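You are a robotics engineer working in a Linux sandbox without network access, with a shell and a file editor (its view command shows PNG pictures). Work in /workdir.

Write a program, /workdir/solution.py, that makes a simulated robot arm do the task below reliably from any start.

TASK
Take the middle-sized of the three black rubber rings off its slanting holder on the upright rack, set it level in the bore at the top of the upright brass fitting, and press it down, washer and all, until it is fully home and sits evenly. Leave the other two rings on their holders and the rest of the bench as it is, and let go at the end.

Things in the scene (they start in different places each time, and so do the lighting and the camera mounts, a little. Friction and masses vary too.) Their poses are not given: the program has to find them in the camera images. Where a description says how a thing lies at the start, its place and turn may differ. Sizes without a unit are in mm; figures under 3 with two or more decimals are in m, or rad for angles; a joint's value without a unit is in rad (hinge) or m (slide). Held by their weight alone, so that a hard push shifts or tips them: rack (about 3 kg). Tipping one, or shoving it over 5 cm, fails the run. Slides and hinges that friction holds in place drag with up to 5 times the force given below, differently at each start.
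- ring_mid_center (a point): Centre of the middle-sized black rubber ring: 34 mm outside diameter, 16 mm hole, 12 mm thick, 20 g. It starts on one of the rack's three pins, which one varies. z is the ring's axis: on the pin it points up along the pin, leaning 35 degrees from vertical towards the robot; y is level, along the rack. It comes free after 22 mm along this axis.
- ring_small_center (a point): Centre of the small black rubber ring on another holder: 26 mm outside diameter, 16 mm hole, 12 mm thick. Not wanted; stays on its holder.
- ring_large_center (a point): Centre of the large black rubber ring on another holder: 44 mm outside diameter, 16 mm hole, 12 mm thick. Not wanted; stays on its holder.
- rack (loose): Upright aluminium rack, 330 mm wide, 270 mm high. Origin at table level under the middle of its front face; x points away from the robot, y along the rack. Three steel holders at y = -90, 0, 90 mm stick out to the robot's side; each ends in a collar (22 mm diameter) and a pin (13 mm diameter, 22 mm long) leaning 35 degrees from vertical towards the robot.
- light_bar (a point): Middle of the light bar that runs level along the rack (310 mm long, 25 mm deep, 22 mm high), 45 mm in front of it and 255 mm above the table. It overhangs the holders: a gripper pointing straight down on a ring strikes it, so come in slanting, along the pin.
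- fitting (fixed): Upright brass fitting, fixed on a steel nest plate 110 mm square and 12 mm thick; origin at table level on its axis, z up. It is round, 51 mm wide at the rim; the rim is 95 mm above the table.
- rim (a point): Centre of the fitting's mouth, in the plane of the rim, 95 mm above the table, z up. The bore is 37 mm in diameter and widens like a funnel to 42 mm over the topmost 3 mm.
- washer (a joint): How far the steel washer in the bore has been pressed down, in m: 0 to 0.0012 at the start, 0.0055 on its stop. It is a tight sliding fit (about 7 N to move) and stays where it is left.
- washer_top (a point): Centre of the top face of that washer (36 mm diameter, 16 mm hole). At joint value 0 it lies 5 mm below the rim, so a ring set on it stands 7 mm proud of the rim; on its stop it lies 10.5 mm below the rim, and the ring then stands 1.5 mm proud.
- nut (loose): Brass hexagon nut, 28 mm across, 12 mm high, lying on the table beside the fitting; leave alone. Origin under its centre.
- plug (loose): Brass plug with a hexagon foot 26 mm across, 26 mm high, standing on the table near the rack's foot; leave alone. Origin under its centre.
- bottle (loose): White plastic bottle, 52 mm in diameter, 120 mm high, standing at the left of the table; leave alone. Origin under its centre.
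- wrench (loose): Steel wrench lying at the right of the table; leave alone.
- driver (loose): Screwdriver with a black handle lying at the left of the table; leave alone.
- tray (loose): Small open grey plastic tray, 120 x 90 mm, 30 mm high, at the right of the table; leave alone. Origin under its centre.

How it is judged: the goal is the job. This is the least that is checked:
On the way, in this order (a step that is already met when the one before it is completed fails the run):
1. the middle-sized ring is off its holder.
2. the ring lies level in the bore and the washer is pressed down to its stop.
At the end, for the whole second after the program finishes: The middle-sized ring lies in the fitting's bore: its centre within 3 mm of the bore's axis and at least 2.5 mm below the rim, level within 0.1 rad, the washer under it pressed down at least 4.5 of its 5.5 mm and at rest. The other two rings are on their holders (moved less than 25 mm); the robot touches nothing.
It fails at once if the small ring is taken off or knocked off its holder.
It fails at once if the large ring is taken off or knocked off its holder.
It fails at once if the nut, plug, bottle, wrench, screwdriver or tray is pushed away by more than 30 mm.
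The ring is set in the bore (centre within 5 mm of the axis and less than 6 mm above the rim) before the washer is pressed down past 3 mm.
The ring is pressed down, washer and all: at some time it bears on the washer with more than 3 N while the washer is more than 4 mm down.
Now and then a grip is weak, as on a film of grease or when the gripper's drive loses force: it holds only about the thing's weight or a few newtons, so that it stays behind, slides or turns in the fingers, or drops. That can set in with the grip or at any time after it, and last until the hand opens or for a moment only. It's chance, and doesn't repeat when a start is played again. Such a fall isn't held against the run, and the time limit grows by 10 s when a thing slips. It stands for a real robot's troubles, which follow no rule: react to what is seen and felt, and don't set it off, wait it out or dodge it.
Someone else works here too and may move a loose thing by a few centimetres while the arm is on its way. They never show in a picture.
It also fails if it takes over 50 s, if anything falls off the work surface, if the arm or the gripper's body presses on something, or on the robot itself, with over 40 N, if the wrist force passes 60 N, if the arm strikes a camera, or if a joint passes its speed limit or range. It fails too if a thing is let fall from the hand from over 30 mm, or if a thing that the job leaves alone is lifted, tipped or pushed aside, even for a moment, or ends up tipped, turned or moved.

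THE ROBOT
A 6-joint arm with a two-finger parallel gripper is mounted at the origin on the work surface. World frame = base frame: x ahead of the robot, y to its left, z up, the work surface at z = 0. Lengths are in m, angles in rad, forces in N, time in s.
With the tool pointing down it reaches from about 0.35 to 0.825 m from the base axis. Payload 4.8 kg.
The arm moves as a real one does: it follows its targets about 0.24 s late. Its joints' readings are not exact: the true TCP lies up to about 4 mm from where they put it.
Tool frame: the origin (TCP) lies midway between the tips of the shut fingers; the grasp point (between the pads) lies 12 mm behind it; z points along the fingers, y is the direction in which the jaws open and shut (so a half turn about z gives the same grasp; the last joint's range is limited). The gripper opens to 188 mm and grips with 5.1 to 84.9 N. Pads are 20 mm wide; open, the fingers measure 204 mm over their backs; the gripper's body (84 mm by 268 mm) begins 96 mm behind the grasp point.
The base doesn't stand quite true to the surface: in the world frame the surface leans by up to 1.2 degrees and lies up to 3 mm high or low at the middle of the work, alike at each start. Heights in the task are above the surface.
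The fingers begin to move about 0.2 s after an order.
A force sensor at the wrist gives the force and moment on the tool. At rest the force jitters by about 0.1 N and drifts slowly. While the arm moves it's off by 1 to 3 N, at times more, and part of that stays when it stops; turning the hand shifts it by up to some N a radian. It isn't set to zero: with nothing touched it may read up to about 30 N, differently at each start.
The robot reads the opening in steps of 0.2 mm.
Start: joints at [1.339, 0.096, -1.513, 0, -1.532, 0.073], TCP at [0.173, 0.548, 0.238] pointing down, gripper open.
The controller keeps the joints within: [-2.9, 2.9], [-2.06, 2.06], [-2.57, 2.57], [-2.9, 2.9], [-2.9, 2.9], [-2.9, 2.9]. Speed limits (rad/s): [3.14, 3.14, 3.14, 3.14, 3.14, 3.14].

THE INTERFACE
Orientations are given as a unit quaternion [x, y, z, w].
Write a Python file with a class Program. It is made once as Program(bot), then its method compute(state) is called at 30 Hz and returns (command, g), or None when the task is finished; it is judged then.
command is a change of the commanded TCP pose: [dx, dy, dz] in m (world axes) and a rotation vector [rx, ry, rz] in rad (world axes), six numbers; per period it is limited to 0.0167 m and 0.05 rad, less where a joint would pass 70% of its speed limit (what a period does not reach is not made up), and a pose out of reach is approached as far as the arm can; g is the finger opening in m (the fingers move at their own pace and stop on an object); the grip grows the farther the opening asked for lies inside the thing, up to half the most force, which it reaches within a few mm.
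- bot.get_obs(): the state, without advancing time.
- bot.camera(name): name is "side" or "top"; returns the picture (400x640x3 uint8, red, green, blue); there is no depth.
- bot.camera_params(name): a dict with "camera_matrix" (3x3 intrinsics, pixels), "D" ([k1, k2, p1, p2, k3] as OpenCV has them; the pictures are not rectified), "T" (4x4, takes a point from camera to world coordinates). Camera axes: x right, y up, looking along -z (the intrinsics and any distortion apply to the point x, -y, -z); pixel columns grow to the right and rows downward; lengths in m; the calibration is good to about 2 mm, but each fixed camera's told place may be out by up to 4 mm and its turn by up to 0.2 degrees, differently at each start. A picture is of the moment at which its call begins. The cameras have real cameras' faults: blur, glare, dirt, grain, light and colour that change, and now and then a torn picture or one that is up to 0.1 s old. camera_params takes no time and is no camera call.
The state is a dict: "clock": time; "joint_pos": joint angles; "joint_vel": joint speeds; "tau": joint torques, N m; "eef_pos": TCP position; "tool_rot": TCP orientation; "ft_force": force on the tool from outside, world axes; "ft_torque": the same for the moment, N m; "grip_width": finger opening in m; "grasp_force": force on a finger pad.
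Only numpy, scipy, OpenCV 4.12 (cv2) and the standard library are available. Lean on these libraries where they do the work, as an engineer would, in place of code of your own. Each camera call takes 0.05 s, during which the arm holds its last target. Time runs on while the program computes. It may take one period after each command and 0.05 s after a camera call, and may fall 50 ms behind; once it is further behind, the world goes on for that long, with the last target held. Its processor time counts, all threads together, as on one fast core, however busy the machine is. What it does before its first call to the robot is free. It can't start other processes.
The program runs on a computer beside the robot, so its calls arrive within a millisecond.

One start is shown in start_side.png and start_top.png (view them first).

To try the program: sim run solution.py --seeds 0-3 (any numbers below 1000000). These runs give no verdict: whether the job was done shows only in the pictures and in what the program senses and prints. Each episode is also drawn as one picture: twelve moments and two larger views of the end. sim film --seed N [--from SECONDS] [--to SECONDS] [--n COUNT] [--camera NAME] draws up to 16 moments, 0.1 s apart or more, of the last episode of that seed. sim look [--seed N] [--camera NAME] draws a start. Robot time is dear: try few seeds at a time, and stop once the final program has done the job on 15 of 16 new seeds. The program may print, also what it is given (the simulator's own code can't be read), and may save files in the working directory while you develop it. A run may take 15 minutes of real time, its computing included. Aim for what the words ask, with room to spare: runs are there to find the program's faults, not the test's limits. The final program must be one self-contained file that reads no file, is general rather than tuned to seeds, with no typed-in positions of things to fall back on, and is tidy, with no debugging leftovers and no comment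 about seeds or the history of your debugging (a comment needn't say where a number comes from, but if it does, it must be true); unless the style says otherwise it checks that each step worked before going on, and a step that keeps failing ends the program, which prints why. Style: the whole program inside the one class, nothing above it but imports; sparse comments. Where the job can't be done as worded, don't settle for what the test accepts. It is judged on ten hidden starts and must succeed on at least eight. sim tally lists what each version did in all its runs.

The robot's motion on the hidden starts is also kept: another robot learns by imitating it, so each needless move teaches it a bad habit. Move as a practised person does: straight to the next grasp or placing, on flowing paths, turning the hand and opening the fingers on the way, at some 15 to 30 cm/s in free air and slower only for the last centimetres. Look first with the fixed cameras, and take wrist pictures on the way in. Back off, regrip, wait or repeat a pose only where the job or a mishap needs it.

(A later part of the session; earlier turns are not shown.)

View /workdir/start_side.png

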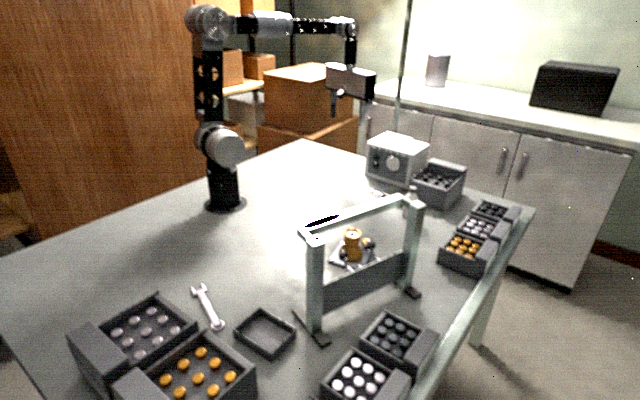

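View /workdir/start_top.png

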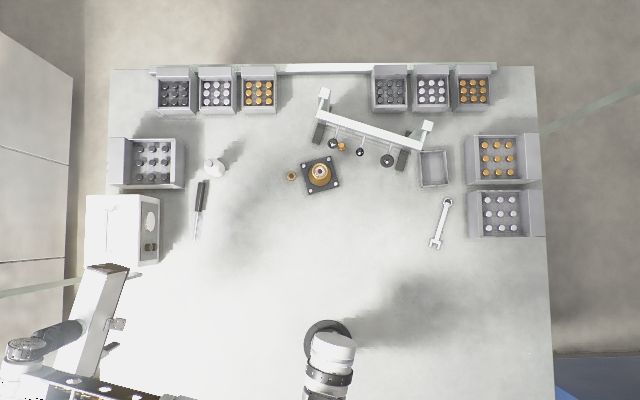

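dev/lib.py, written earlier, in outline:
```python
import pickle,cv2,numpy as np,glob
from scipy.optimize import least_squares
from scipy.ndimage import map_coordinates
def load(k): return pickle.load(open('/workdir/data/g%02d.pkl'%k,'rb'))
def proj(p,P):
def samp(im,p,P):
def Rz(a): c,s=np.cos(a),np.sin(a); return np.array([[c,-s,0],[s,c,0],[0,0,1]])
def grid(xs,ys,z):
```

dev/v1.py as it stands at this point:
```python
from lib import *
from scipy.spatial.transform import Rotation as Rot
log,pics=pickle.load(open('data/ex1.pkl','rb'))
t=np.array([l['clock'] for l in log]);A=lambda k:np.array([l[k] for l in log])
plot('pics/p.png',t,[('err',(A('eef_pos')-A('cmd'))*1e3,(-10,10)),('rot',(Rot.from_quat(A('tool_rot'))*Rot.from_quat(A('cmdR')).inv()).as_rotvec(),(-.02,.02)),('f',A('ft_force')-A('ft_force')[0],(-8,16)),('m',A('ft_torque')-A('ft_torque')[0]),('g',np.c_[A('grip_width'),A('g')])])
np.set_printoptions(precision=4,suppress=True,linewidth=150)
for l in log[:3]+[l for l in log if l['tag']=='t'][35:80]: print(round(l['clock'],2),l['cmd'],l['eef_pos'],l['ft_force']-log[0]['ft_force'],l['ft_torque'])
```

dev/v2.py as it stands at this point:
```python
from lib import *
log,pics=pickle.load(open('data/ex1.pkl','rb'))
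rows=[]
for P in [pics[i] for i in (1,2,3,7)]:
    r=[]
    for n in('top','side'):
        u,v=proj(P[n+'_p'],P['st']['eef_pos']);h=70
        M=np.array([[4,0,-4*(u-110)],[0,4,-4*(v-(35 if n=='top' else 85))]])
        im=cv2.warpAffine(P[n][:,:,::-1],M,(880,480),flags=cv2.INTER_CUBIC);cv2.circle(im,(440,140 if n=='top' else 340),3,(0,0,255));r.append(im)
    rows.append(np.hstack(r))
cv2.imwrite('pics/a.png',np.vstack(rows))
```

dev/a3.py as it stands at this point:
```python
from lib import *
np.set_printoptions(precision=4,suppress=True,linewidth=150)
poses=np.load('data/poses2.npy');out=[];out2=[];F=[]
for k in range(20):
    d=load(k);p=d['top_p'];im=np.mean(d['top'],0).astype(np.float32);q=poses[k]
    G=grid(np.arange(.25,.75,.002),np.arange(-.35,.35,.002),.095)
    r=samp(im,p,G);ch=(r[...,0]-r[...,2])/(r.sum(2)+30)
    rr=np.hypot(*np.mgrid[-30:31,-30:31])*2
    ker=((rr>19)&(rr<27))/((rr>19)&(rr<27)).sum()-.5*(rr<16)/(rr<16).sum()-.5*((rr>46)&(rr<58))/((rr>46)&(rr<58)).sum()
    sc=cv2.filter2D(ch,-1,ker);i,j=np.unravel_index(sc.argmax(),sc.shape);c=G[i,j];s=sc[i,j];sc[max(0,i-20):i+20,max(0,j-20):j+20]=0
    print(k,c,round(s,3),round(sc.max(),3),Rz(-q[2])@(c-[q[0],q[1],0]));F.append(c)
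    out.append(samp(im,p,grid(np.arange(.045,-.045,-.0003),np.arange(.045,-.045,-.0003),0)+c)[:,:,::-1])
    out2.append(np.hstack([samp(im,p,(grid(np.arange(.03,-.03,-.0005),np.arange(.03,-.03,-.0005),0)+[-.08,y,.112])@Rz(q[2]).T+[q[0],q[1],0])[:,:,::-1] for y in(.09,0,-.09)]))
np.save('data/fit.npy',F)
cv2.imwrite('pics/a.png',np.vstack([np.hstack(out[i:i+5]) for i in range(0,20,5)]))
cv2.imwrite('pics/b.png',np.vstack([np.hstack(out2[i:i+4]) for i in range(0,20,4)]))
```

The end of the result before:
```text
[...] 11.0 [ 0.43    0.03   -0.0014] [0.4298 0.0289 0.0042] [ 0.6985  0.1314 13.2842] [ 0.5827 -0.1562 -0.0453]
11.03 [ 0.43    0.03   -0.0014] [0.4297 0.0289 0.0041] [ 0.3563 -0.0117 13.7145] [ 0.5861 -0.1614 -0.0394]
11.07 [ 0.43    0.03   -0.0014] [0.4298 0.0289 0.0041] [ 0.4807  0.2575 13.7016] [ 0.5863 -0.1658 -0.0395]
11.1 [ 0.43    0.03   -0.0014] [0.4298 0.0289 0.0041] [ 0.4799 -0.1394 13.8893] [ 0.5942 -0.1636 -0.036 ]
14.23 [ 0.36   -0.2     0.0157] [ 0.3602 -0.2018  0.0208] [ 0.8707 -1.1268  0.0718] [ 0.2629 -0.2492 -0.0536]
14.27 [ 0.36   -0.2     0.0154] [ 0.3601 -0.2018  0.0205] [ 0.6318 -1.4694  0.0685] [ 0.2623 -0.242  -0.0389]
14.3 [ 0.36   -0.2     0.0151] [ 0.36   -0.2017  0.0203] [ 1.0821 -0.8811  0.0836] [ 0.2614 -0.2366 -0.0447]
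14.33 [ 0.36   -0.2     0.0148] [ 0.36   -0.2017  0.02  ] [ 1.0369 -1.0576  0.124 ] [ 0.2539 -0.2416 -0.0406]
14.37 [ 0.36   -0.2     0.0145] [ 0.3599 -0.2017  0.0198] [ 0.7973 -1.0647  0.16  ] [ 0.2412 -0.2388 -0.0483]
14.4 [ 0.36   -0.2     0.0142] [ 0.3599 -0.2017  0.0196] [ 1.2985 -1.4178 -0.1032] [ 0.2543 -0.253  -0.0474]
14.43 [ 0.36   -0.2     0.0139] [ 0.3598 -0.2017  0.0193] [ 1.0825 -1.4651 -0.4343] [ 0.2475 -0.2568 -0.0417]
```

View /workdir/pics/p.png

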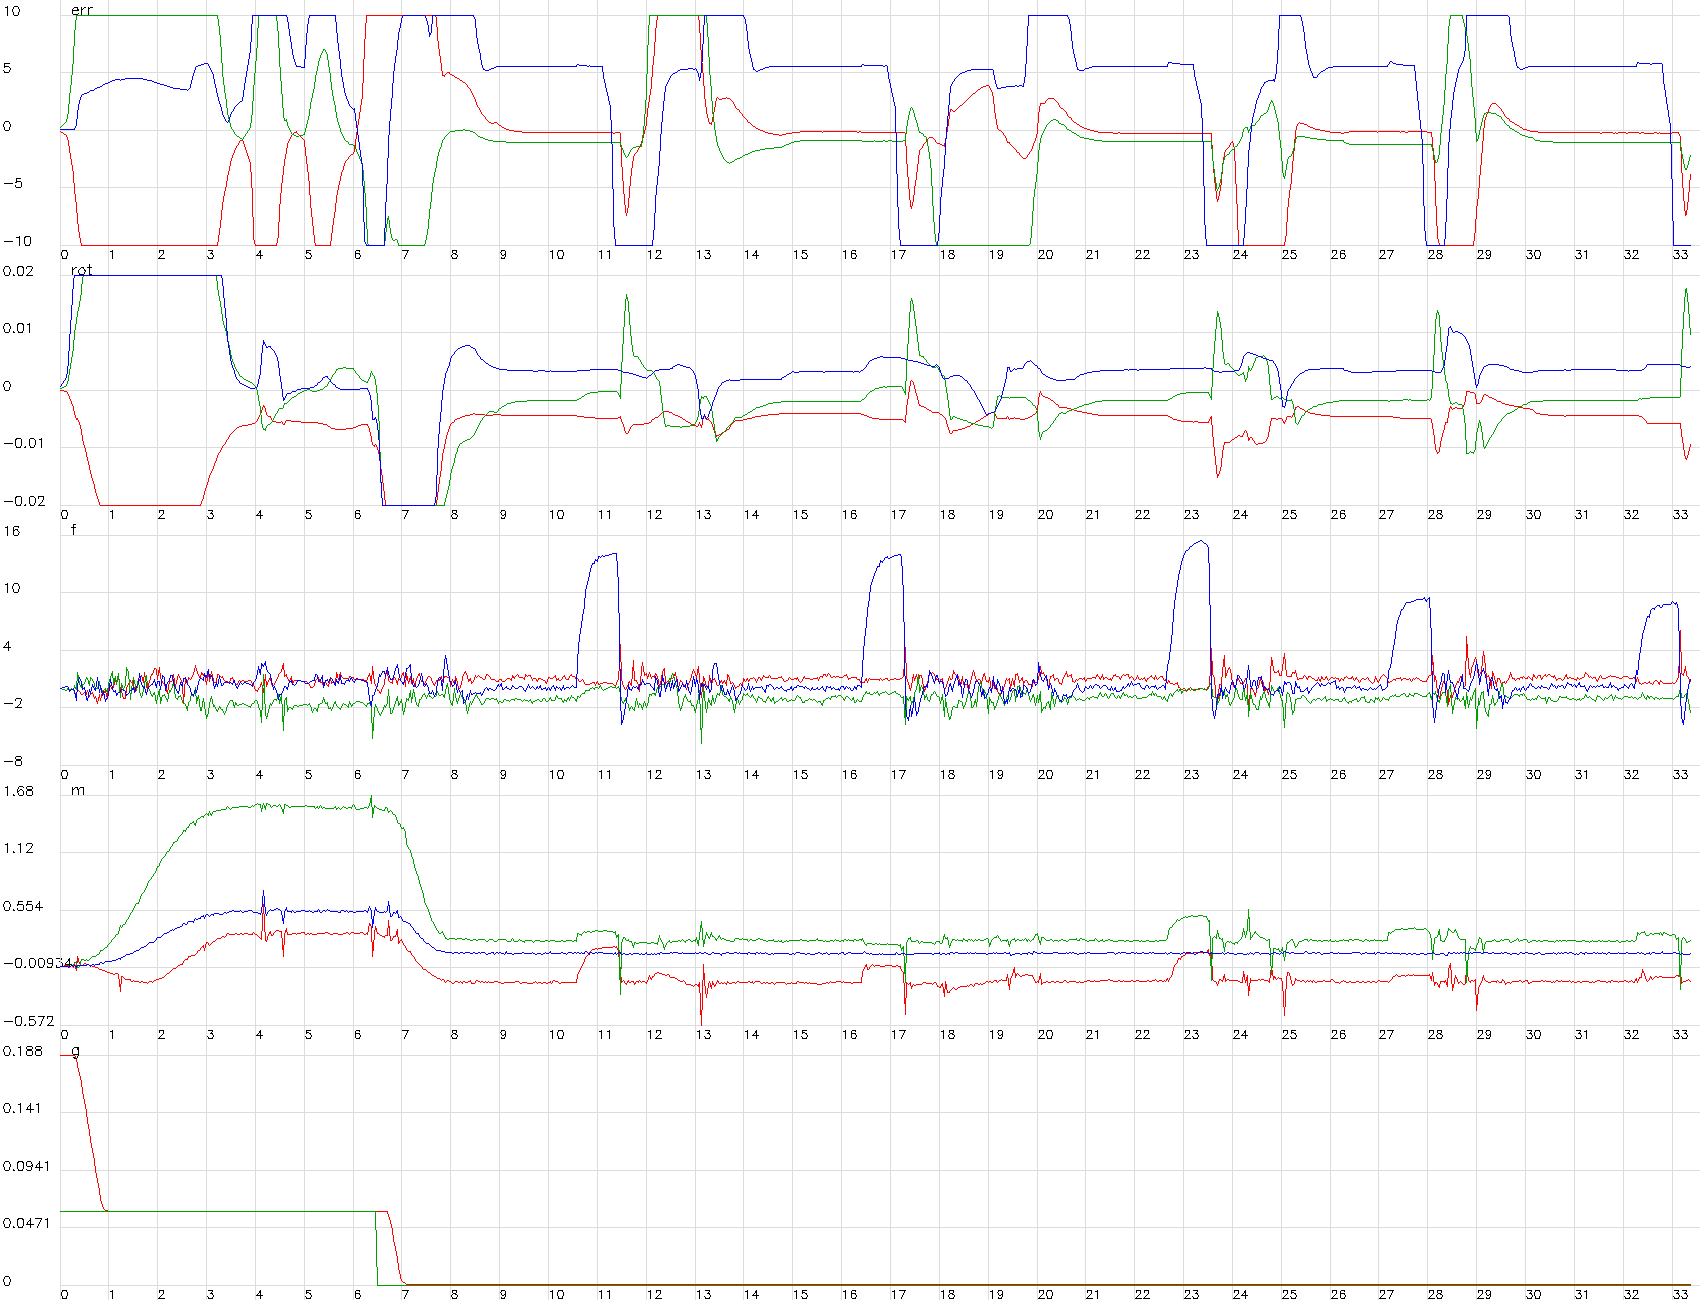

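```bash
cd /workdir; cat > dev/v3.py <<'E'
from lib import *
from scipy.spatial.transform import Rotation as Rot
log,pics=pickle.load(open('data/ex1.pkl','rb'))
rows=[]
for i,n,X in((1,'top',.03),(1,'side',.03),(2,'top',.03),(2,'side',.03)):
    P=pics[i];R=Rot.from_quat(P['st']['tool_rot']).as_matrix()
    G=grid(np.arange(-.23,.03,.0004),np.arange(-.17,.17,.0004),X)[...,[2,1,0]]
    im=samp(P[n],P[n+'_p'],G@R.T+P['st']['eef_pos'])[:,:,::-1].copy()
    if n=='top': im=cv2.convertScaleAbs(im,alpha=2,beta=-80)
    for z in range(-220,30,20): cv2.putText(im,'- %d'%z,(0,int((z+230)/.4)+4),0,.4,(0,0,255))
    for y in range(-160,170,20): cv2.putText(im,'|%d'%y,(int((y+170)/.4),10),0,.4,(0,0,255))
    rows.append(im)
cv2.imwrite('pics/a.png',np.vstack([np.hstack(rows[:2]),np.hstack(rows[2:])]))
E
python3 dev/v3.py
```

View /workdir/pics/a.png

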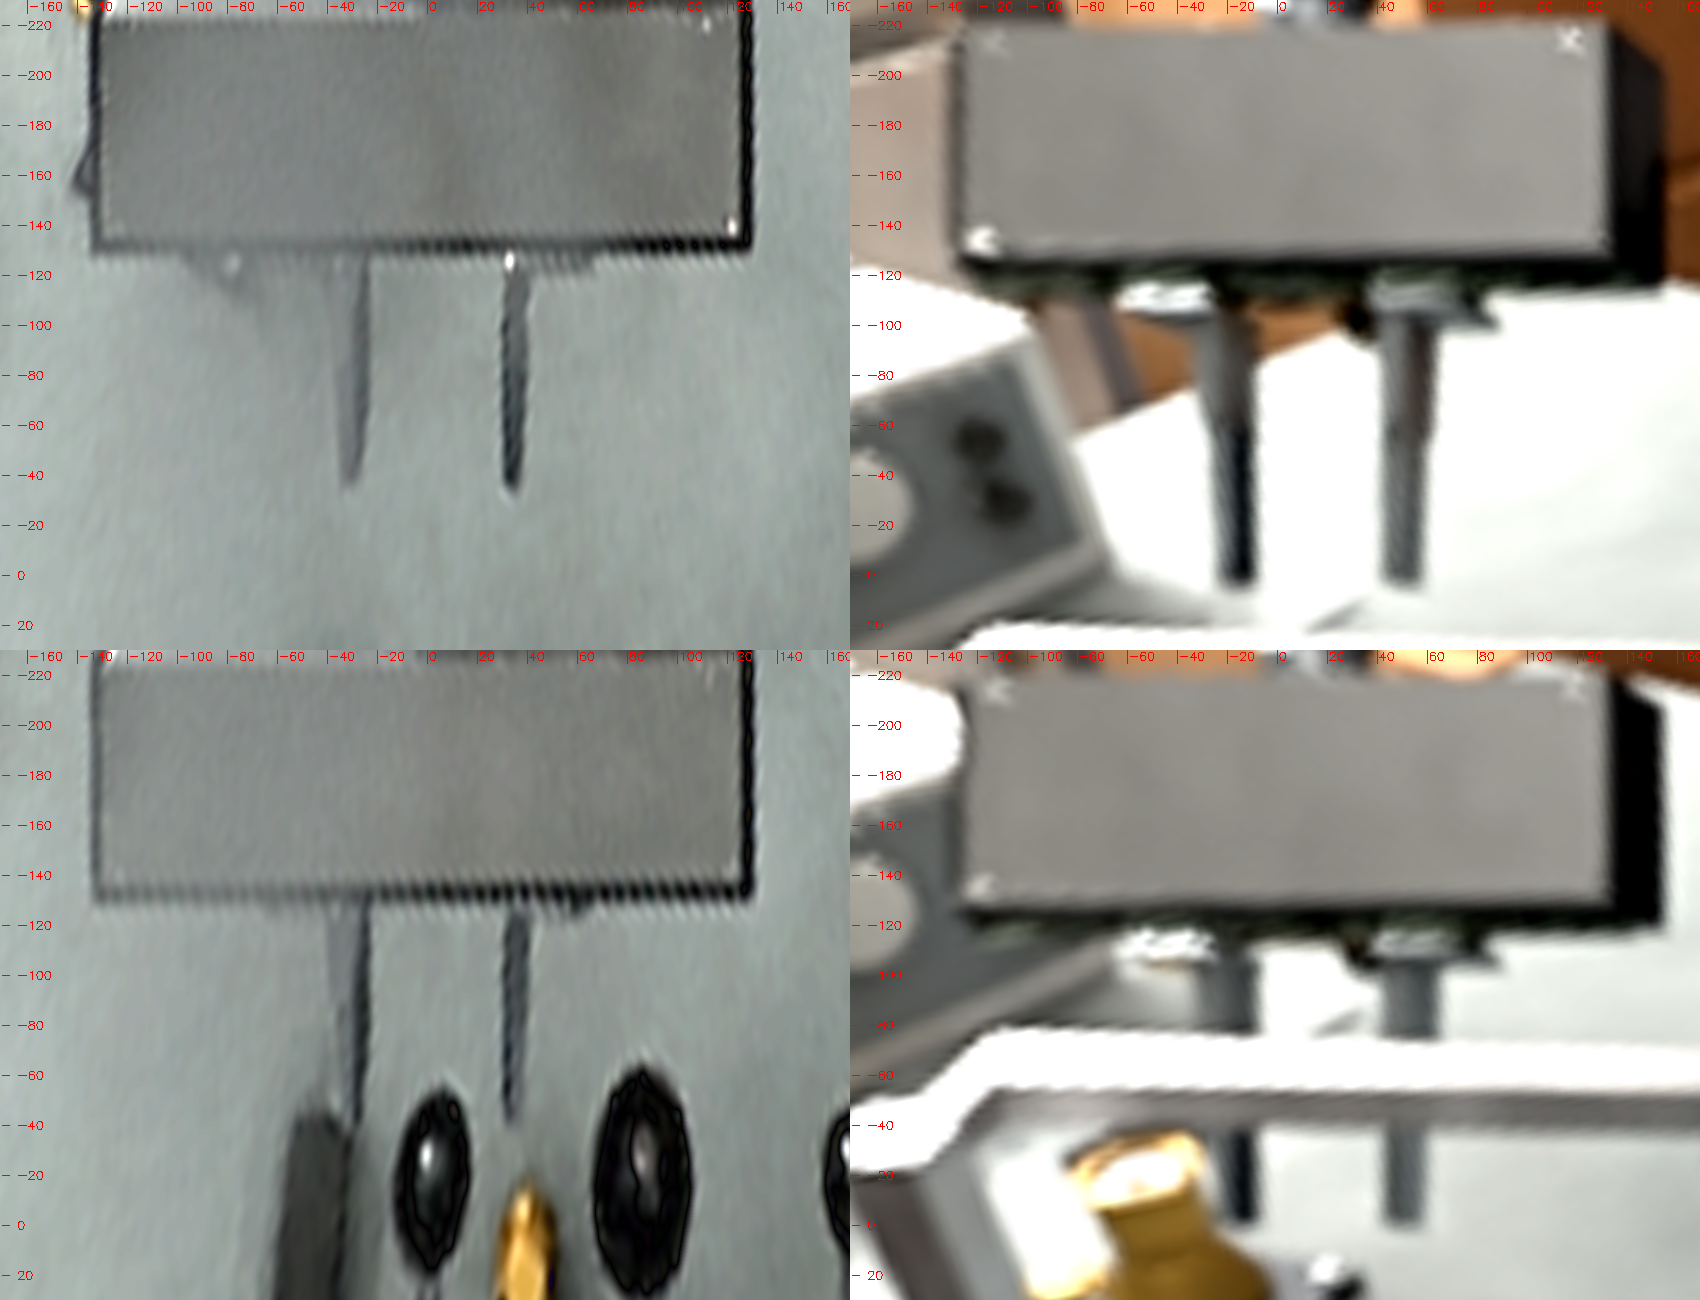

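```bash
cd /workdir; cat > dev/fk.py <<'E'
from lib import *
from scipy.spatial.transform import Rotation as Rot
np.set_printoptions(precision=4,suppress=True,linewidth=150)
log,pics=pickle.load(open('data/ex1.pkl','rb'))
Q=np.array([l['joint_pos'] for l in log])[::5];P=np.array([l['eef_pos'] for l in log])[::5];RR=Rot.from_quat([l['tool_rot'] for l in log][::5])
import itertools
def chain(Q,sg):
    R=Rot.identity(len(Q));out=[]
    for i,a in enumerate('zyyzyz'):
        R=R*Rot.from_euler(a,sg[i]*Q[:,i]);out.append(R)
    return out
best=min(((np.std((chain(Q,sg)[-1].inv()*RR).as_matrix(),0).sum(),sg) for sg in itertools.product((1,-1),repeat=6)));print(best)
sg=best[1];C=chain(Q,sg);Rt=(C[-1].inv()*RR)[0];print(Rt.as_matrix())
def des(C): return np.concatenate([np.tile(np.eye(3)[:,2:],(len(C[0]),1,1)),C[0].as_matrix()[:,:,:2],C[1].as_matrix()[:,:,::2],C[2].as_matrix()[:,:,::2],C[3].as_matrix()[:,:,:2],C[5].as_matrix()],2)
A=des(C);x,*_=np.linalg.lstsq(A.reshape(-1,A.shape[2]),P.ravel(),rcond=None);print(x,abs(A@x-P).max())
def fk(q): C=chain(q[None],sg);return (des(C)@x)[0],(C[-1]*Rt)[0]
print(fk(np.array([1.339,0.096,-1.513,0,-1.532,0.073]))[0],fk(np.array([1.339,0.096,-1.513,0,-1.532,0.073]))[1].as_quat())
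def ik(p,R):
    def f(q): a,b=fk(q);return np.r_[a-p,(b*R.inv()).as_rotvec()*.3]
    return least_squares(f,[0,-.3,-2,0,-1,0]).x
for X,Y,yaw in[(.57,0,0),(.56,.13,-.5),(.56,-.1,.5),(.56,.13,.5),(.6,.1,.5),(.72,0,0)]:
  for y in(-.09,.09):
    for back in(0,.09,.13):
        Rk=Rot.from_euler('z',yaw);R=Rk*Rot.from_euler('y',-.61)*Rot.from_euler('x',np.pi)
        print(X,Y,yaw,y,back,ik(np.array([X,Y,0])+Rk.apply([-.076,y,.117])-R.apply([0,0,back]),R))
print(ik(np.array([.35,0,.1]),Rot.from_euler('x',np.pi)),ik(np.array([.3,0,.005]),Rot.from_euler('x',np.pi)))
E
python3 dev/fk.py
```

```text
(np.float64(6.656481513468022e-16), (1, 1, -1, 1, -1, 1))
[[-1.  0.  0.]
 [-0. -1. -0.]
 [ 0. -0.  1.]]
[ 0.2439 -0.      0.0108  0.      0.3863  0.      0.5367 -0.     -0.0526 -0.      0.      0.3692] 1.190887666258078e-15
[0.1725 0.5486 0.2387] [ 0.8063  0.5916  0.0002 -0.0002]
0.57 0 0 -0.09 0 [-0.1685 -0.6219 -2.439   0.1452 -0.7264 -0.2475]
0.57 0 0 -0.09 0.09 [-0.2039 -0.8584 -2.4212  0.1398 -0.9831 -0.2457]
0.57 0 0 -0.09 0.13 [-0.2249 -0.9368 -2.3938  0.1445 -1.0908 -0.2524]
0.57 0 0 0.09 0 [ 0.4382 -0.6214 -2.488  -0.3667 -0.745   0.6419]
0.57 0 0 0.09 0.09 [ 0.5286 -0.8577 -2.4679 -0.3467 -1.0163  0.6345]
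0.57 0 0 0.09 0.13 [ 0.5795 -0.9359 -2.4416 -0.3539 -1.1319  0.6481]
0.56 0.13 -0.5 -0.09 0 [ 0.7151 -0.5126 -2.4473 -0.6579 -1.0722  1.4992]
0.56 0.13 -0.5 -0.09 0.09 [ 0.8772 -0.6367 -2.3783 -0.6191 -1.3202  1.5109]
0.56 0.13 -0.5 -0.09 0.13 [ 0.953  -0.6661 -2.3332 -0.6127 -1.4245  1.5295]
0.56 0.13 -0.5 0.09 0 [ 0.84   -0.0062 -2.0418 -0.6913 -1.0649  1.673 ]
0.56 0.13 -0.5 0.09 0.09 [ 0.9477 -0.1049 -1.9877 -0.6432 -1.2466  1.6554]
0.56 0.13 -0.5 0.09 0.13 [ 0.9963 -0.1347 -1.9513 -0.6293 -1.3276  1.6536]
0.56 -0.1 0.5 -0.09 0 [-0.6683 -0.0603 -1.9731  0.6475 -1.063  -1.4442]
0.56 -0.1 0.5 -0.09 0.09 [-0.7705 -0.1666 -1.9279  0.6162 -1.2434 -1.4335]
0.56 -0.1 0.5 -0.09 0.13 [-0.8185 -0.199  -1.8941  0.6089 -1.3248 -1.4343]
0.56 -0.1 0.5 0.09 0 [-0.4315 -0.5739 -2.3724  0.5674 -1.0263 -1.153 ]
0.56 -0.1 0.5 0.09 0.09 [-0.5779 -0.7096 -2.3098  0.5565 -1.2713 -1.1722]
0.56 -0.1 0.5 0.09 0.13 [-0.652  -0.742  -2.2652  0.5627 -1.3759 -1.1948]
0.56 0.13 0.5 -0.09 0 [-0.1435 -0.3871 -2.2576  0.4878 -0.8233 -0.8973]
0.56 0.13 0.5 -0.09 0.09 [-0.2379 -0.5704 -2.2388  0.4618 -1.0452 -0.8851]
0.56 0.13 0.5 -0.09 0.13 [-0.288  -0.6309 -2.2132  0.4624 -1.1446 -0.8924]
0.56 0.13 0.5 0.09 0 [ 0.4158 -0.7151 -2.4967  0.0706 -0.7528 -0.1206]
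0.56 0.13 0.5 0.09 0.09 [ 0.396  -0.957  -2.4707  0.0698 -1.0215 -0.1218]
0.56 0.13 0.5 0.09 0.13 [ 0.3839 -1.0342 -2.4392  0.0734 -1.1308 -0.1266]
0.6 0.1 0.5 -0.09 0 [-0.2053 -0.242  -2.1433  0.5301 -0.825  -0.9878]
0.6 0.1 0.5 -0.09 0.09 [-0.2935 -0.4138 -2.133   0.4979 -1.0256 -0.9693]
0.6 0.1 0.5 -0.09 0.13 [-0.339  -0.4732 -2.1124  0.4939 -1.1175 -0.9713]
0.6 0.1 0.5 0.09 0 [ 0.2676 -0.5795 -2.4092  0.2004 -0.7247 -0.3425]
0.6 0.1 0.5 0.09 0.09 [ 0.2215 -0.8106 -2.3939  0.1914 -0.9752 -0.3385]
0.6 0.1 0.5 0.09 0.13 [ 0.1945 -0.8879 -2.3678  0.1964 -1.0819 -0.3462]
0.72 0 0 -0.09 0 [-0.111  -0.1444 -2.0989  0.1155 -0.583  -0.1877]
0.72 0 0 -0.09 0.09 [-0.1255 -0.3588 -2.1301  0.1035 -0.7667 -0.1777]
0.72 0 0 -0.09 0.13 [-0.1333 -0.4435 -2.1289  0.1013 -0.8529 -0.1762]
0.72 0 0 0.09 0 [ 0.2945 -0.1444 -2.14   -0.3089 -0.5785  0.5048]
0.72 0 0 0.09 0.09 [ 0.3342 -0.3588 -2.1667 -0.2736 -0.7691  0.4762]
0.72 0 0 0.09 0.13 [ 0.3549 -0.4434 -2.1645 -0.2663 -0.8581  0.4714]
[ 0.12   -0.4729 -2.2666  0.     -1.3479  0.12  ] [ 0.1401 -0.5478 -2.4994  0.     -1.19    0.1401]
```

```bash
cd /workdir; cat > solution.py <<'E'
import itertools

import cv2
import numpy as np
from scipy.ndimage import gaussian_filter1d
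from scipy.spatial.transform import Rotation as Rot


class Program:
    DT = 1 / 30
    UP = np.array([0.0, 0.0, 1.0])
    START_TARGET = np.array([0.1725, 0.5486, 0.2387])  # TCP at the start joints
    SURFACE = np.array([0.0126, 0.0086, -0.0011])  # z = ax + by + c, measured by touch
    RIM = 0.095
    RADII = (0.013, 0.017, 0.022)
    SLANT = np.radians(35)
    SEATS = np.array([[-0.075, y, 0.112] for y in (-0.09, 0.0, 0.09)])  # in the rack's frame
    BAR = np.array([-0.045, 0.0, 0.266])
    BITE = 0.002  # how far the fingertips reach past the ring's mid-plane
    OPEN, SHUT, PRESS = 0.058, 0.026, 0.017

    class Failure(Exception):
        pass

    def __init__(self, bot):
        self.bot = bot
        self.steps = None
        self.grip = self.OPEN
        self.vel = np.zeros(3)
        self.spin = np.zeros(3)
        self.shift = np.zeros(3)  # arm's frame minus camera's frame

    def compute(self, state):
        self.state = state
        if self.steps is None:
            self.pos = self.START_TARGET.copy()
            self.rot = Rot.from_quat(state["tool_rot"])
            self.steps = self.job()
        pos, rot = self.pos.copy(), self.rot
        try:
            next(self.steps)
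        except StopIteration:
            return None
        except self.Failure as why:
            print("Stopped:", why)
            return None
        return np.r_[self.pos - pos, (self.rot * rot.inv()).as_rotvec()], self.grip

    # Geometry

    def ground(self, p):
        return p[..., 0] * self.SURFACE[0] + p[..., 1] * self.SURFACE[1] + self.SURFACE[2]

    def lift(self, xy, height):
        p = np.zeros(np.shape(xy)[:-1] + (3,))
        p[..., :2] = np.asarray(xy)[..., :2]
        p[..., 2] = self.ground(p) + height
        return p

    def upright(self, yaw):
        lean = Rot.from_rotvec([self.SURFACE[1], -self.SURFACE[0], 0])
        return lean * Rot.from_euler("z", yaw)

    def hand(self, yaw, slant=0.0):
        return self.upright(yaw) * Rot.from_euler("xy", [np.pi, -slant])

    def on_rack(self, rack, points):
        return points @ self.upright(rack[2]).as_matrix().T + self.lift(rack[:2], 0)

    @staticmethod
    def grid(xs, ys):
        return np.stack(np.meshgrid(xs, ys, indexing="ij"), -1)

    # Vision

    def picture(self, count=1):
        shots = [self.bot.camera("top") for _ in range(count)]
        return np.median(shots, 0).astype(np.float32) if count > 1 else shots[0].astype(np.float32)

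    @staticmethod
    def shade(image):
        return np.log(cv2.cvtColor(image, cv2.COLOR_RGB2GRAY) + 10)

    def sample(self, image, points):
        """The image's values at world points."""
        T, K = self.cam["T"], self.cam["camera_matrix"]
        k1, k2, p1, p2, k3 = self.cam["D"]
        c = ((points - T[:3, 3]) @ T[:3, :3]).astype(np.float32).reshape(-1, points.shape[-2], 3)
        x, y = -c[..., 0] / c[..., 2], c[..., 1] / c[..., 2]
        r = x * x + y * y
        f = 1 + r * (k1 + r * (k2 + r * k3))
        u = K[0, 0] * (x * f + 2 * p1 * x * y + p2 * (r + 2 * x * x)) + K[0, 2]
        v = K[1, 1] * (y * f + 2 * p2 * x * y + p1 * (r + 2 * y * y)) + K[1, 2]
        out = cv2.remap(image, np.float32(u), np.float32(v), cv2.INTER_LINEAR,
                        borderMode=cv2.BORDER_REPLICATE)
        return out.reshape(points.shape[:-1] + image.shape[2:])

    def search_rack(self, shade):
        """Likely rack poses: where the light bar's two long edges and its ends show."""
        step, half = 0.0025, 160
        span = np.arange(-half, half + 1) * step
        middle = np.array([0.6, 0.0])
        plane = self.grid(span, span) + middle
        view = self.sample(shade, self.lift(plane, self.BAR[2]))
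        found = []
        for degrees in range(-46, 47, 2):
            turn = cv2.getRotationMatrix2D((half, half), -degrees, 1)
            turned = cv2.warpAffine(view, turn, view.shape, borderMode=cv2.BORDER_REPLICATE)
            across = np.minimum(abs(cv2.Sobel(turned, cv2.CV_32F, 0, 1)), 1)
            along = np.minimum(abs(cv2.Sobel(turned, cv2.CV_32F, 1, 0)), 1)
            sides = cv2.blur(np.maximum(across - along, 0), (123, 1))
            ends = cv2.blur(np.maximum(along - across, 0), (1, 9))
            score = (np.roll(sides, 5, 0) + np.roll(sides, -5, 0)
                     + 0.3 * (np.roll(ends, 62, 1) + np.roll(ends, -62, 1)))
            score[:80], score[-80:], score[:, :62], score[:, -62:] = 0, 0, 0, 0
            _, best, _, (j, i) = cv2.minMaxLoc(score)
            yaw = np.radians(degrees)
            bar = Rot.from_euler("z", yaw).apply([span[i], span[j], 0])[:2] + middle
            found.append((best, np.r_[bar - self.upright(yaw).apply(self.BAR)[:2], yaw]))
        return [pose for _, pose in sorted(found, key=lambda f: -f[0])[:5]]

    def edge_steps(self, shade, edges, place, offsets):
        """Drop in brightness across each straight edge, for each offset along its normal."""
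        rows = []
        for a, b, normal in edges:
            line = np.linspace(a, b, 14) / 1000
            points = place(line[:, None] + offsets[:, None] * np.array(normal))
            rows.append(self.sample(shade, points).mean(0))
        pitch = offsets[1] - offsets[0]
        return -gaussian_filter1d(np.array(rows), 0.001 / pitch, order=1, mode="nearest") * 0.004 / pitch

    def fit_rack(self, shade, rack):
        """Refine a rack pose on the outlines of the light bar and the posts' tops."""
        edges = []
        for s in (1, -1):
            edges += [((29, s * 139, 270), (29, s * 161, 270), (1, 0, 0)),
                      ((4, s * 164, 270), (26, s * 164, 270), (0, s, 0)),
                      ((4, s * 136, 270), (26, s * 136, 270), (0, -s, 0)),
                      ((-54, s * 154, 266), (-36, s * 154, 266), (0, s, 0))]
            for y in (5, 75):
                edges += [((-33.5, s * y, 266), (-33.5, s * (y + 60), 266), (1, 0, 0)),
                          ((-56.5, s * y, 266), (-56.5, s * (y + 60), 266), (-1, 0, 0))]
        levers = np.array([[n[0], n[1], np.cross(np.add(a, b) / 2000, n)[2]] for a, b, n in edges])
        offsets = np.linspace(-0.016, 0.016, 81)
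        for reach in (0.007, 0.0015):
            drops = self.edge_steps(shade, edges, lambda p: self.on_rack(rack, p), offsets)
            span = np.linspace(-reach, reach, 15)
            moves = np.stack(np.meshgrid(span, span, span * 5), -1).reshape(-1, 3)
            score = np.mean([np.interp(moves @ lever, offsets, np.tanh(drop / 0.25))
                             for lever, drop in zip(levers, drops)], 0)
            dx, dy, turn = moves[score.argmax()]
            rack = rack + np.r_[self.upright(rack[2]).apply([dx, dy, 0])[:2], turn]
        return score.max(), rack

    def disc_score(self, shade, centres, radius):
        """How well a dark disc of this radius, facing the camera, fits at each centre."""
        ray = self.cam["T"][:3, 3] - centres.reshape(-1, 3).mean(0)
        facing = Rot.align_vectors([ray], [self.UP])[0]
        angle = np.linspace(0, 2 * np.pi, 32, endpoint=False)
        spokes = facing.apply(np.c_[np.cos(angle), np.sin(angle), 0 * angle])
        inner, outer = (self.sample(shade, centres[..., None, :] + spokes * (radius + d))
                        for d in (-0.0025, 0.0015))
        return np.tanh((outer - inner) / 0.3).mean(-1)

    def fit_rings(self, shade, rack):
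        """Scores by holder, size and offset from the seat; and those offsets."""
        span = np.linspace(-0.004, 0.004, 17)
        offsets = np.pad(self.grid(span, span).reshape(-1, 2), ((0, 0), (0, 1)))
        scores = [[self.disc_score(shade, self.on_rack(rack, seat + offsets), r) for r in self.RADII]
                  for seat in self.SEATS]
        return np.array(scores), offsets

    def find_rack(self, shade):
        fits = [self.fit_rack(shade, pose) for pose in self.search_rack(shade)]
        return max(fits, key=lambda f: f[0])

    def find_fitting(self, image):
        """The rim's centre: a brass annulus round a grey washer with a dark hole."""
        plane = self.lift(self.grid(np.arange(0.22, 0.78, 0.002), np.arange(-0.42, 0.42, 0.002)), self.RIM)
        view = self.sample(image, plane)
        brass = (view[..., 0] - view[..., 2]) / (view.sum(2) + 30)
        r = 2 * np.hypot(*np.mgrid[-30:31, -30:31])
        rim, washer, around = (r > 19) & (r < 27), r < 16, (r > 46) & (r < 58)
        kernel = rim / rim.sum() - 0.5 * washer / washer.sum() - 0.5 * around / around.sum()
        _, strength, _, (j, i) = cv2.minMaxLoc(cv2.filter2D(brass, -1, kernel))

        span = np.linspace(-0.005, 0.005, 41)
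        centres = self.lift(self.grid(span, span).reshape(-1, 2) + plane[i, j, :2], self.RIM)
        angle = np.linspace(0, 2 * np.pi, 32, endpoint=False)
        spokes = np.c_[np.cos(angle), np.sin(angle), 0 * angle]
        shade = self.shade(image[..., [2, 2, 2]]) + self.shade(image)
        score = 0
        for bright, dark, depth in ((0.0095, 0.0055, 0.006), (0.0155, 0.0195, 0.005), (0.0235, 0.0275, 0)):
            a, b = (self.sample(shade, centres[:, None] + spokes * x - depth * self.UP) for x in (bright, dark))
            score = score + np.tanh(a - b).mean(1)
        return strength, centres[score.argmax()]

    def survey(self):
        self.cam = self.bot.camera_params("top")
        for _ in range(4):
            self.empty = self.picture(3)
            shade = self.shade(self.empty)
            self.rack_score, self.rack = self.find_rack(shade)
            strength, self.mouth = self.find_fitting(self.empty)
            scores, offsets = self.fit_rings(shade, self.rack)
            fits = {order: scores[[0, 1, 2], order].sum(0) for order in itertools.permutations(range(3))}
            order = max(fits, key=lambda o: fits[o].max())
            self.holder = order.index(1)
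            both = fits[order] + scores[self.holder, 1]
            self.seat = self.SEATS[self.holder] + offsets[both.argmax()]
            if self.rack_score > 0.2 and strength > 0.04 and fits[order].max() > 0.4:
                return
        raise self.Failure("the rack, its rings or the fitting can't be made out")

    def review(self):
        """Follow the rack in case it was moved."""
        state = self.bot.get_obs()
        shade = self.shade(self.picture())
        score, rack = self.fit_rack(shade, self.rack)
        if score < 0.75 * self.rack_score:
            score, rack = self.find_rack(shade)
        moved = np.linalg.norm(self.on_rack(rack, self.seat) - self.on_rack(self.rack, self.seat)) > 0.002
        if moved and score > 0.75 * self.rack_score:
            self.rack = rack

    # Motion

    @property
    def tcp(self):
        return self.state["eef_pos"]

    @property
    def force(self):
        return self.state["ft_force"]

    @staticmethod
    def limit(vector, size):
        return vector * min(1, size / (np.linalg.norm(vector) + 1e-12))

    def go(self, goal, rot, speed=0.28, within=0.0, onward=0.0):
        """Steer the target to a pose; with `within`, pass it at the speed `onward`."""
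        while True:
            way = goal - self.pos
            turn = (rot * self.rot.inv()).as_rotvec()
            distance, angle = np.linalg.norm(way), np.linalg.norm(turn)
            if distance <= within or (distance < 1e-5 and angle < 1e-3):
                return
            left = max(distance - within, 1e-4)
            pace = min(speed, np.sqrt(onward ** 2 + 2 * 0.4 * left), distance / self.DT)
            pace = min(pace, 1.1 * (distance + 1e-4) / (angle + 1e-9))
            self.vel += self.limit(way / (distance + 1e-12) * pace - self.vel, 0.9 * self.DT)
            rate = turn * min(max(1.2 * pace / (distance + 1e-9), 2.0 * (distance < 0.003)), 1 / self.DT)
            self.spin += self.limit(self.limit(rate, 1.3) - self.spin, 5 * self.DT)
            self.pos = self.pos + self.vel * self.DT
            self.rot = Rot.from_rotvec(self.spin * self.DT) * self.rot
            yield

    def wait(self, seconds, done=lambda: False):
        self.vel, self.spin = np.zeros(3), np.zeros(3)
        end = self.state["clock"] + seconds
        while self.state["clock"] < end and not done():
            yield

    # The job

    def holding(self):
        return 0.030 < self.state["grip_width"] < 0.038

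    def pin_pose(self):
        rot = self.hand(self.rack[2], self.SLANT)
        return self.on_rack(self.rack, self.seat) + self.shift, rot, rot.apply(self.UP)

    def pick_from_pin(self):
        self.grip = self.OPEN
        ring, rot, axis = self.pin_pose()
        yield from self.go(ring - 0.13 * axis, rot, within=0.06, onward=0.2)
        self.review()
        ring, rot, axis = self.pin_pose()
        yield from self.go(ring - 0.06 * axis, rot, 0.2, within=0.015, onward=0.06)
        for back in (0.05, 0.04, 0.03):
            yield from self.go(ring - back * axis, rot, 0.06, within=0.003, onward=0.05)
            self.review()
            ring, rot, axis = self.pin_pose()
        yield from self.go(ring + self.BITE * axis, rot, 0.06)
        yield from self.wait(0.25)
        self.grip = self.SHUT
        yield from self.wait(1.2, lambda: self.state["grasp_force"] > 15)
        yield from self.wait(0.1)
        self.offset = rot.inv().apply(ring - self.tcp)
        yield from self.go(self.pos - 0.06 * axis, rot, 0.08, within=0.025, onward=0.08)
        return self.holding()

    def set_in_bore(self):
        rot = self.hand(self.rack[2])
        mouth = self.mouth + self.shift - rot.apply([self.offset[0], 0, 0])
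        yield from self.go(mouth + 0.055 * self.UP, rot, within=0.02, onward=0.1)
        yield from self.go(mouth + 0.016 * self.UP, rot, 0.1, within=0.004, onward=0.02)
        rest = self.force
        yield from self.go(mouth + 0.008 * self.UP, rot, 0.02)
        yield from self.wait(0.3)
        rest = self.force
        while (self.force - rest)[2] < 2.5 and self.tcp[2] > mouth[2] - 0.004:
            self.pos = self.pos - 0.008 * self.DT * self.UP
            yield
        self.touch = self.tcp - mouth
        self.pos[2] = self.tcp[2]
        self.grip = 0.042
        yield from self.wait(0.4)
        return True

    def press_home(self):
        above = self.pos + 0.013 * self.UP
        yield from self.go(above, self.rot, 0.08)
        self.grip = self.PRESS
        yield from self.wait(0.6)
        rest = self.force
        end = self.state["clock"] + 5
        while self.state["clock"] < end:
            load = (self.force - rest)[2]
            if load > 40:
                break
            self.pos = self.pos - min(0.012, 0.0003 * (46 - load)) * self.DT * self.UP
            yield
        return True

    def job(self):
        self.survey()
        if (yield from self.pick_from_pin()):
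            yield from self.set_in_bore()
            yield from self.press_home()
        yield from self.go(self.pos + 0.06 * self.UP, self.rot, 0.2)
        yield from self.wait(0.3)
E
cat > dev/off.py <<'E'
from lib import *
import sys,time,itertools; sys.path.insert(0,'/workdir')
from solution import Program
np.set_printoptions(precision=4,suppress=True,linewidth=170)
class Bot:
    def __init__(s,d): s.d=d;s.i=0
    def camera(s,n): s.i+=1;return s.d[n][s.i%3]
    def camera_params(s,n): return s.d[n+'_p']
if __name__=='__main__':
  P2=np.load('data/poses2.npy');out=[];D=[]
  for k in range(20):
    p=Program(Bot(load(k)));t=time.process_time();p.survey();t=time.process_time()-t
    sc,off=p.fit_rings(p.shade(p.empty),p.rack)
    fits=sorted((sc[[0,1,2],o].sum(0).max(),o) for o in itertools.permutations(range(3)))[::-1]
    o=fits[0][1];alt=[f[0] for f in fits if f[1].index(1)!=p.holder][0]
    ind=[off[sc[h,o[h]].argmax()][:2]*1e3 for h in range(3) if o[h]]
    print(k,'%.2fs %.2f'%(t,p.rack_score),(p.rack-P2[k])*1e3,o,'%.2f %.2f'%(fits[0][0],alt),(p.seat-p.SEATS[p.holder])[:2]*1e3,*ind)
    for h in range(3):
        if o[h]:
            c=p.on_rack(p.rack,p.SEATS[h]);r=p.upright(p.rack[2]).inv().apply(c-p.cam['T'][:3,3]);D.append([*off[sc[h,o[h]].argmax()][:2],r[0]/r[2],r[1]/r[2]])
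    im=p.sample(p.empty,grid(np.arange(.035,-.035,-.00025),np.arange(.035,-.035,-.00025),0)+p.mouth)[:,:,::-1].astype(np.uint8).copy()
    cv2.circle(im,(140,140),102,(0,0,255));cv2.circle(im,(140,140),2,(0,0,255));out.append(im)
  cv2.imwrite('pics/a.png',np.vstack([np.hstack(out[i:i+5]) for i in range(0,20,5)]))
  D=np.array(D);n=len(D);A=np.r_[np.c_[np.ones(n),np.zeros(n),-D[:,2]],np.c_[np.zeros(n),np.ones(n),-D[:,3]]];b=np.r_[D[:,0],D[:,1]]
  x=np.linalg.lstsq(A,b,rcond=None)[0];print(x,np.std(A@x-b))
E
python3 dev/off.py
```

View /workdir/pics/a.png

```text
0 0.37s 0.85 [3.2216 3.2673 5.9806] (0, 2, 1) 2.83 1.65 [-2.  0.] [-2.  0.] [-2.  -0.5]
1 0.60s 0.76 [ 3.7706 -0.7519  2.6247] (1, 0, 2) 1.22 1.09 [-3.5  4. ] [-3.5  3.5] [-3.   1.5]
2 0.33s 0.82 [1.7416 2.0065 5.0346] (2, 0, 1) 2.84 1.85 [-1.5 -0.5] [-1.5  0. ] [-1.5 -1. ]
3 0.32s 0.85 [2.5411 2.8228 8.5435] (0, 1, 2) 2.80 1.92 [-1.5 -1. ] [-2.  -1.5] [-1. -2.]
4 0.30s 0.82 [ 2.6749  2.0685 -1.9831] (2, 1, 0) 2.37 1.48 [-1.5 -1.5] [-1.5 -1.5] [-1.5 -1. ]
5 0.39s 0.78 [-0.0898  1.8488  1.4622] (1, 2, 0) 2.85 1.92 [-1.5 -1. ] [-2. -1.] [-1.5 -1.5]
6 0.36s 0.87 [2.2864 3.5653 4.3379] (2, 1, 0) 2.87 1.64 [-1.5  0.5] [-2.  1.] [-1.5  0. ]
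7 0.38s 0.89 [1.3969 1.757  3.6109] (0, 1, 2) 2.76 1.79 [-1.5 -2. ] [-2. -2.] [-1.5 -3. ]
8 0.38s 0.84 [2.3132 2.2499 0.3792] (0, 2, 1) 2.86 1.66 [-2.  -1.5] [-1.5 -2. ] [-2.  -1.5]
9 0.36s 0.79 [ 1.6938  3.3464 -4.2842] (2, 0, 1) 2.79 1.67 [-1.  -1.5] [-1.5 -0.5] [-1. -2.]
10 0.29s 0.93 [1.8583 1.3167 5.7953] (2, 0, 1) 2.89 1.81 [-2.5 -1. ] [-2.5  0. ] [-2. -2.]
11 0.30s 0.76 [ 1.5736  2.9637 10.2973] (2, 0, 1) 2.41 1.37 [-2.5 -2.5] [-2.  -1.5] [-2.  -3.5]
12 0.30s 0.82 [2.3266 2.2859 4.0683] (0, 2, 1) 2.67 1.63 [-1.5 -2. ] [-1.5 -1. ] [-1.5 -2. ]
13 0.30s 0.75 [ 2.4363  1.6506 -0.5692] (0, 1, 2) 2.29 1.78 [-1.5 -1.5] [-2. -2.] [-1.5 -2. ]
14 0.39s 0.86 [1.9028 3.2949 6.875 ] (0, 1, 2) 2.17 1.34 [-2. -1.] [-2.5 -0.5] [-1.5 -0.5]
15 0.32s 0.84 [ 0.7353  3.3228 -0.7482] (0, 1, 2) 1.36 1.08 [-3.   0.5] [-3.5  0. ] [-3. -1.]
16 0.36s 0.72 [1.4077 4.1421 0.537 ] (0, 1, 2) 2.13 1.35 [-2.5 -2. ] [-3. -2.] [-2.5 -1.5]
17 0.38s 0.80 [2.1143 3.8273 2.8945] (2, 0, 1) 2.89 1.72 [-1.5  0. ] [-1.5  0.5] [-1.5 -0.5]
18 0.38s 0.80 [2.3904 2.6777 7.5873] (0, 1, 2) 2.55 1.57 [-1.5 -1.5] [-1.5  0. ] [-2. -2.]
19 0.31s 0.88 [1.3901 1.8369 7.4669] (0, 1, 2) 2.45 1.57 [-1.5 -2. ] [-1.5 -0.5] [-2.  -3.5]
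[-0.0003 -0.0009 -0.0086] 0.0008512013392349914
```

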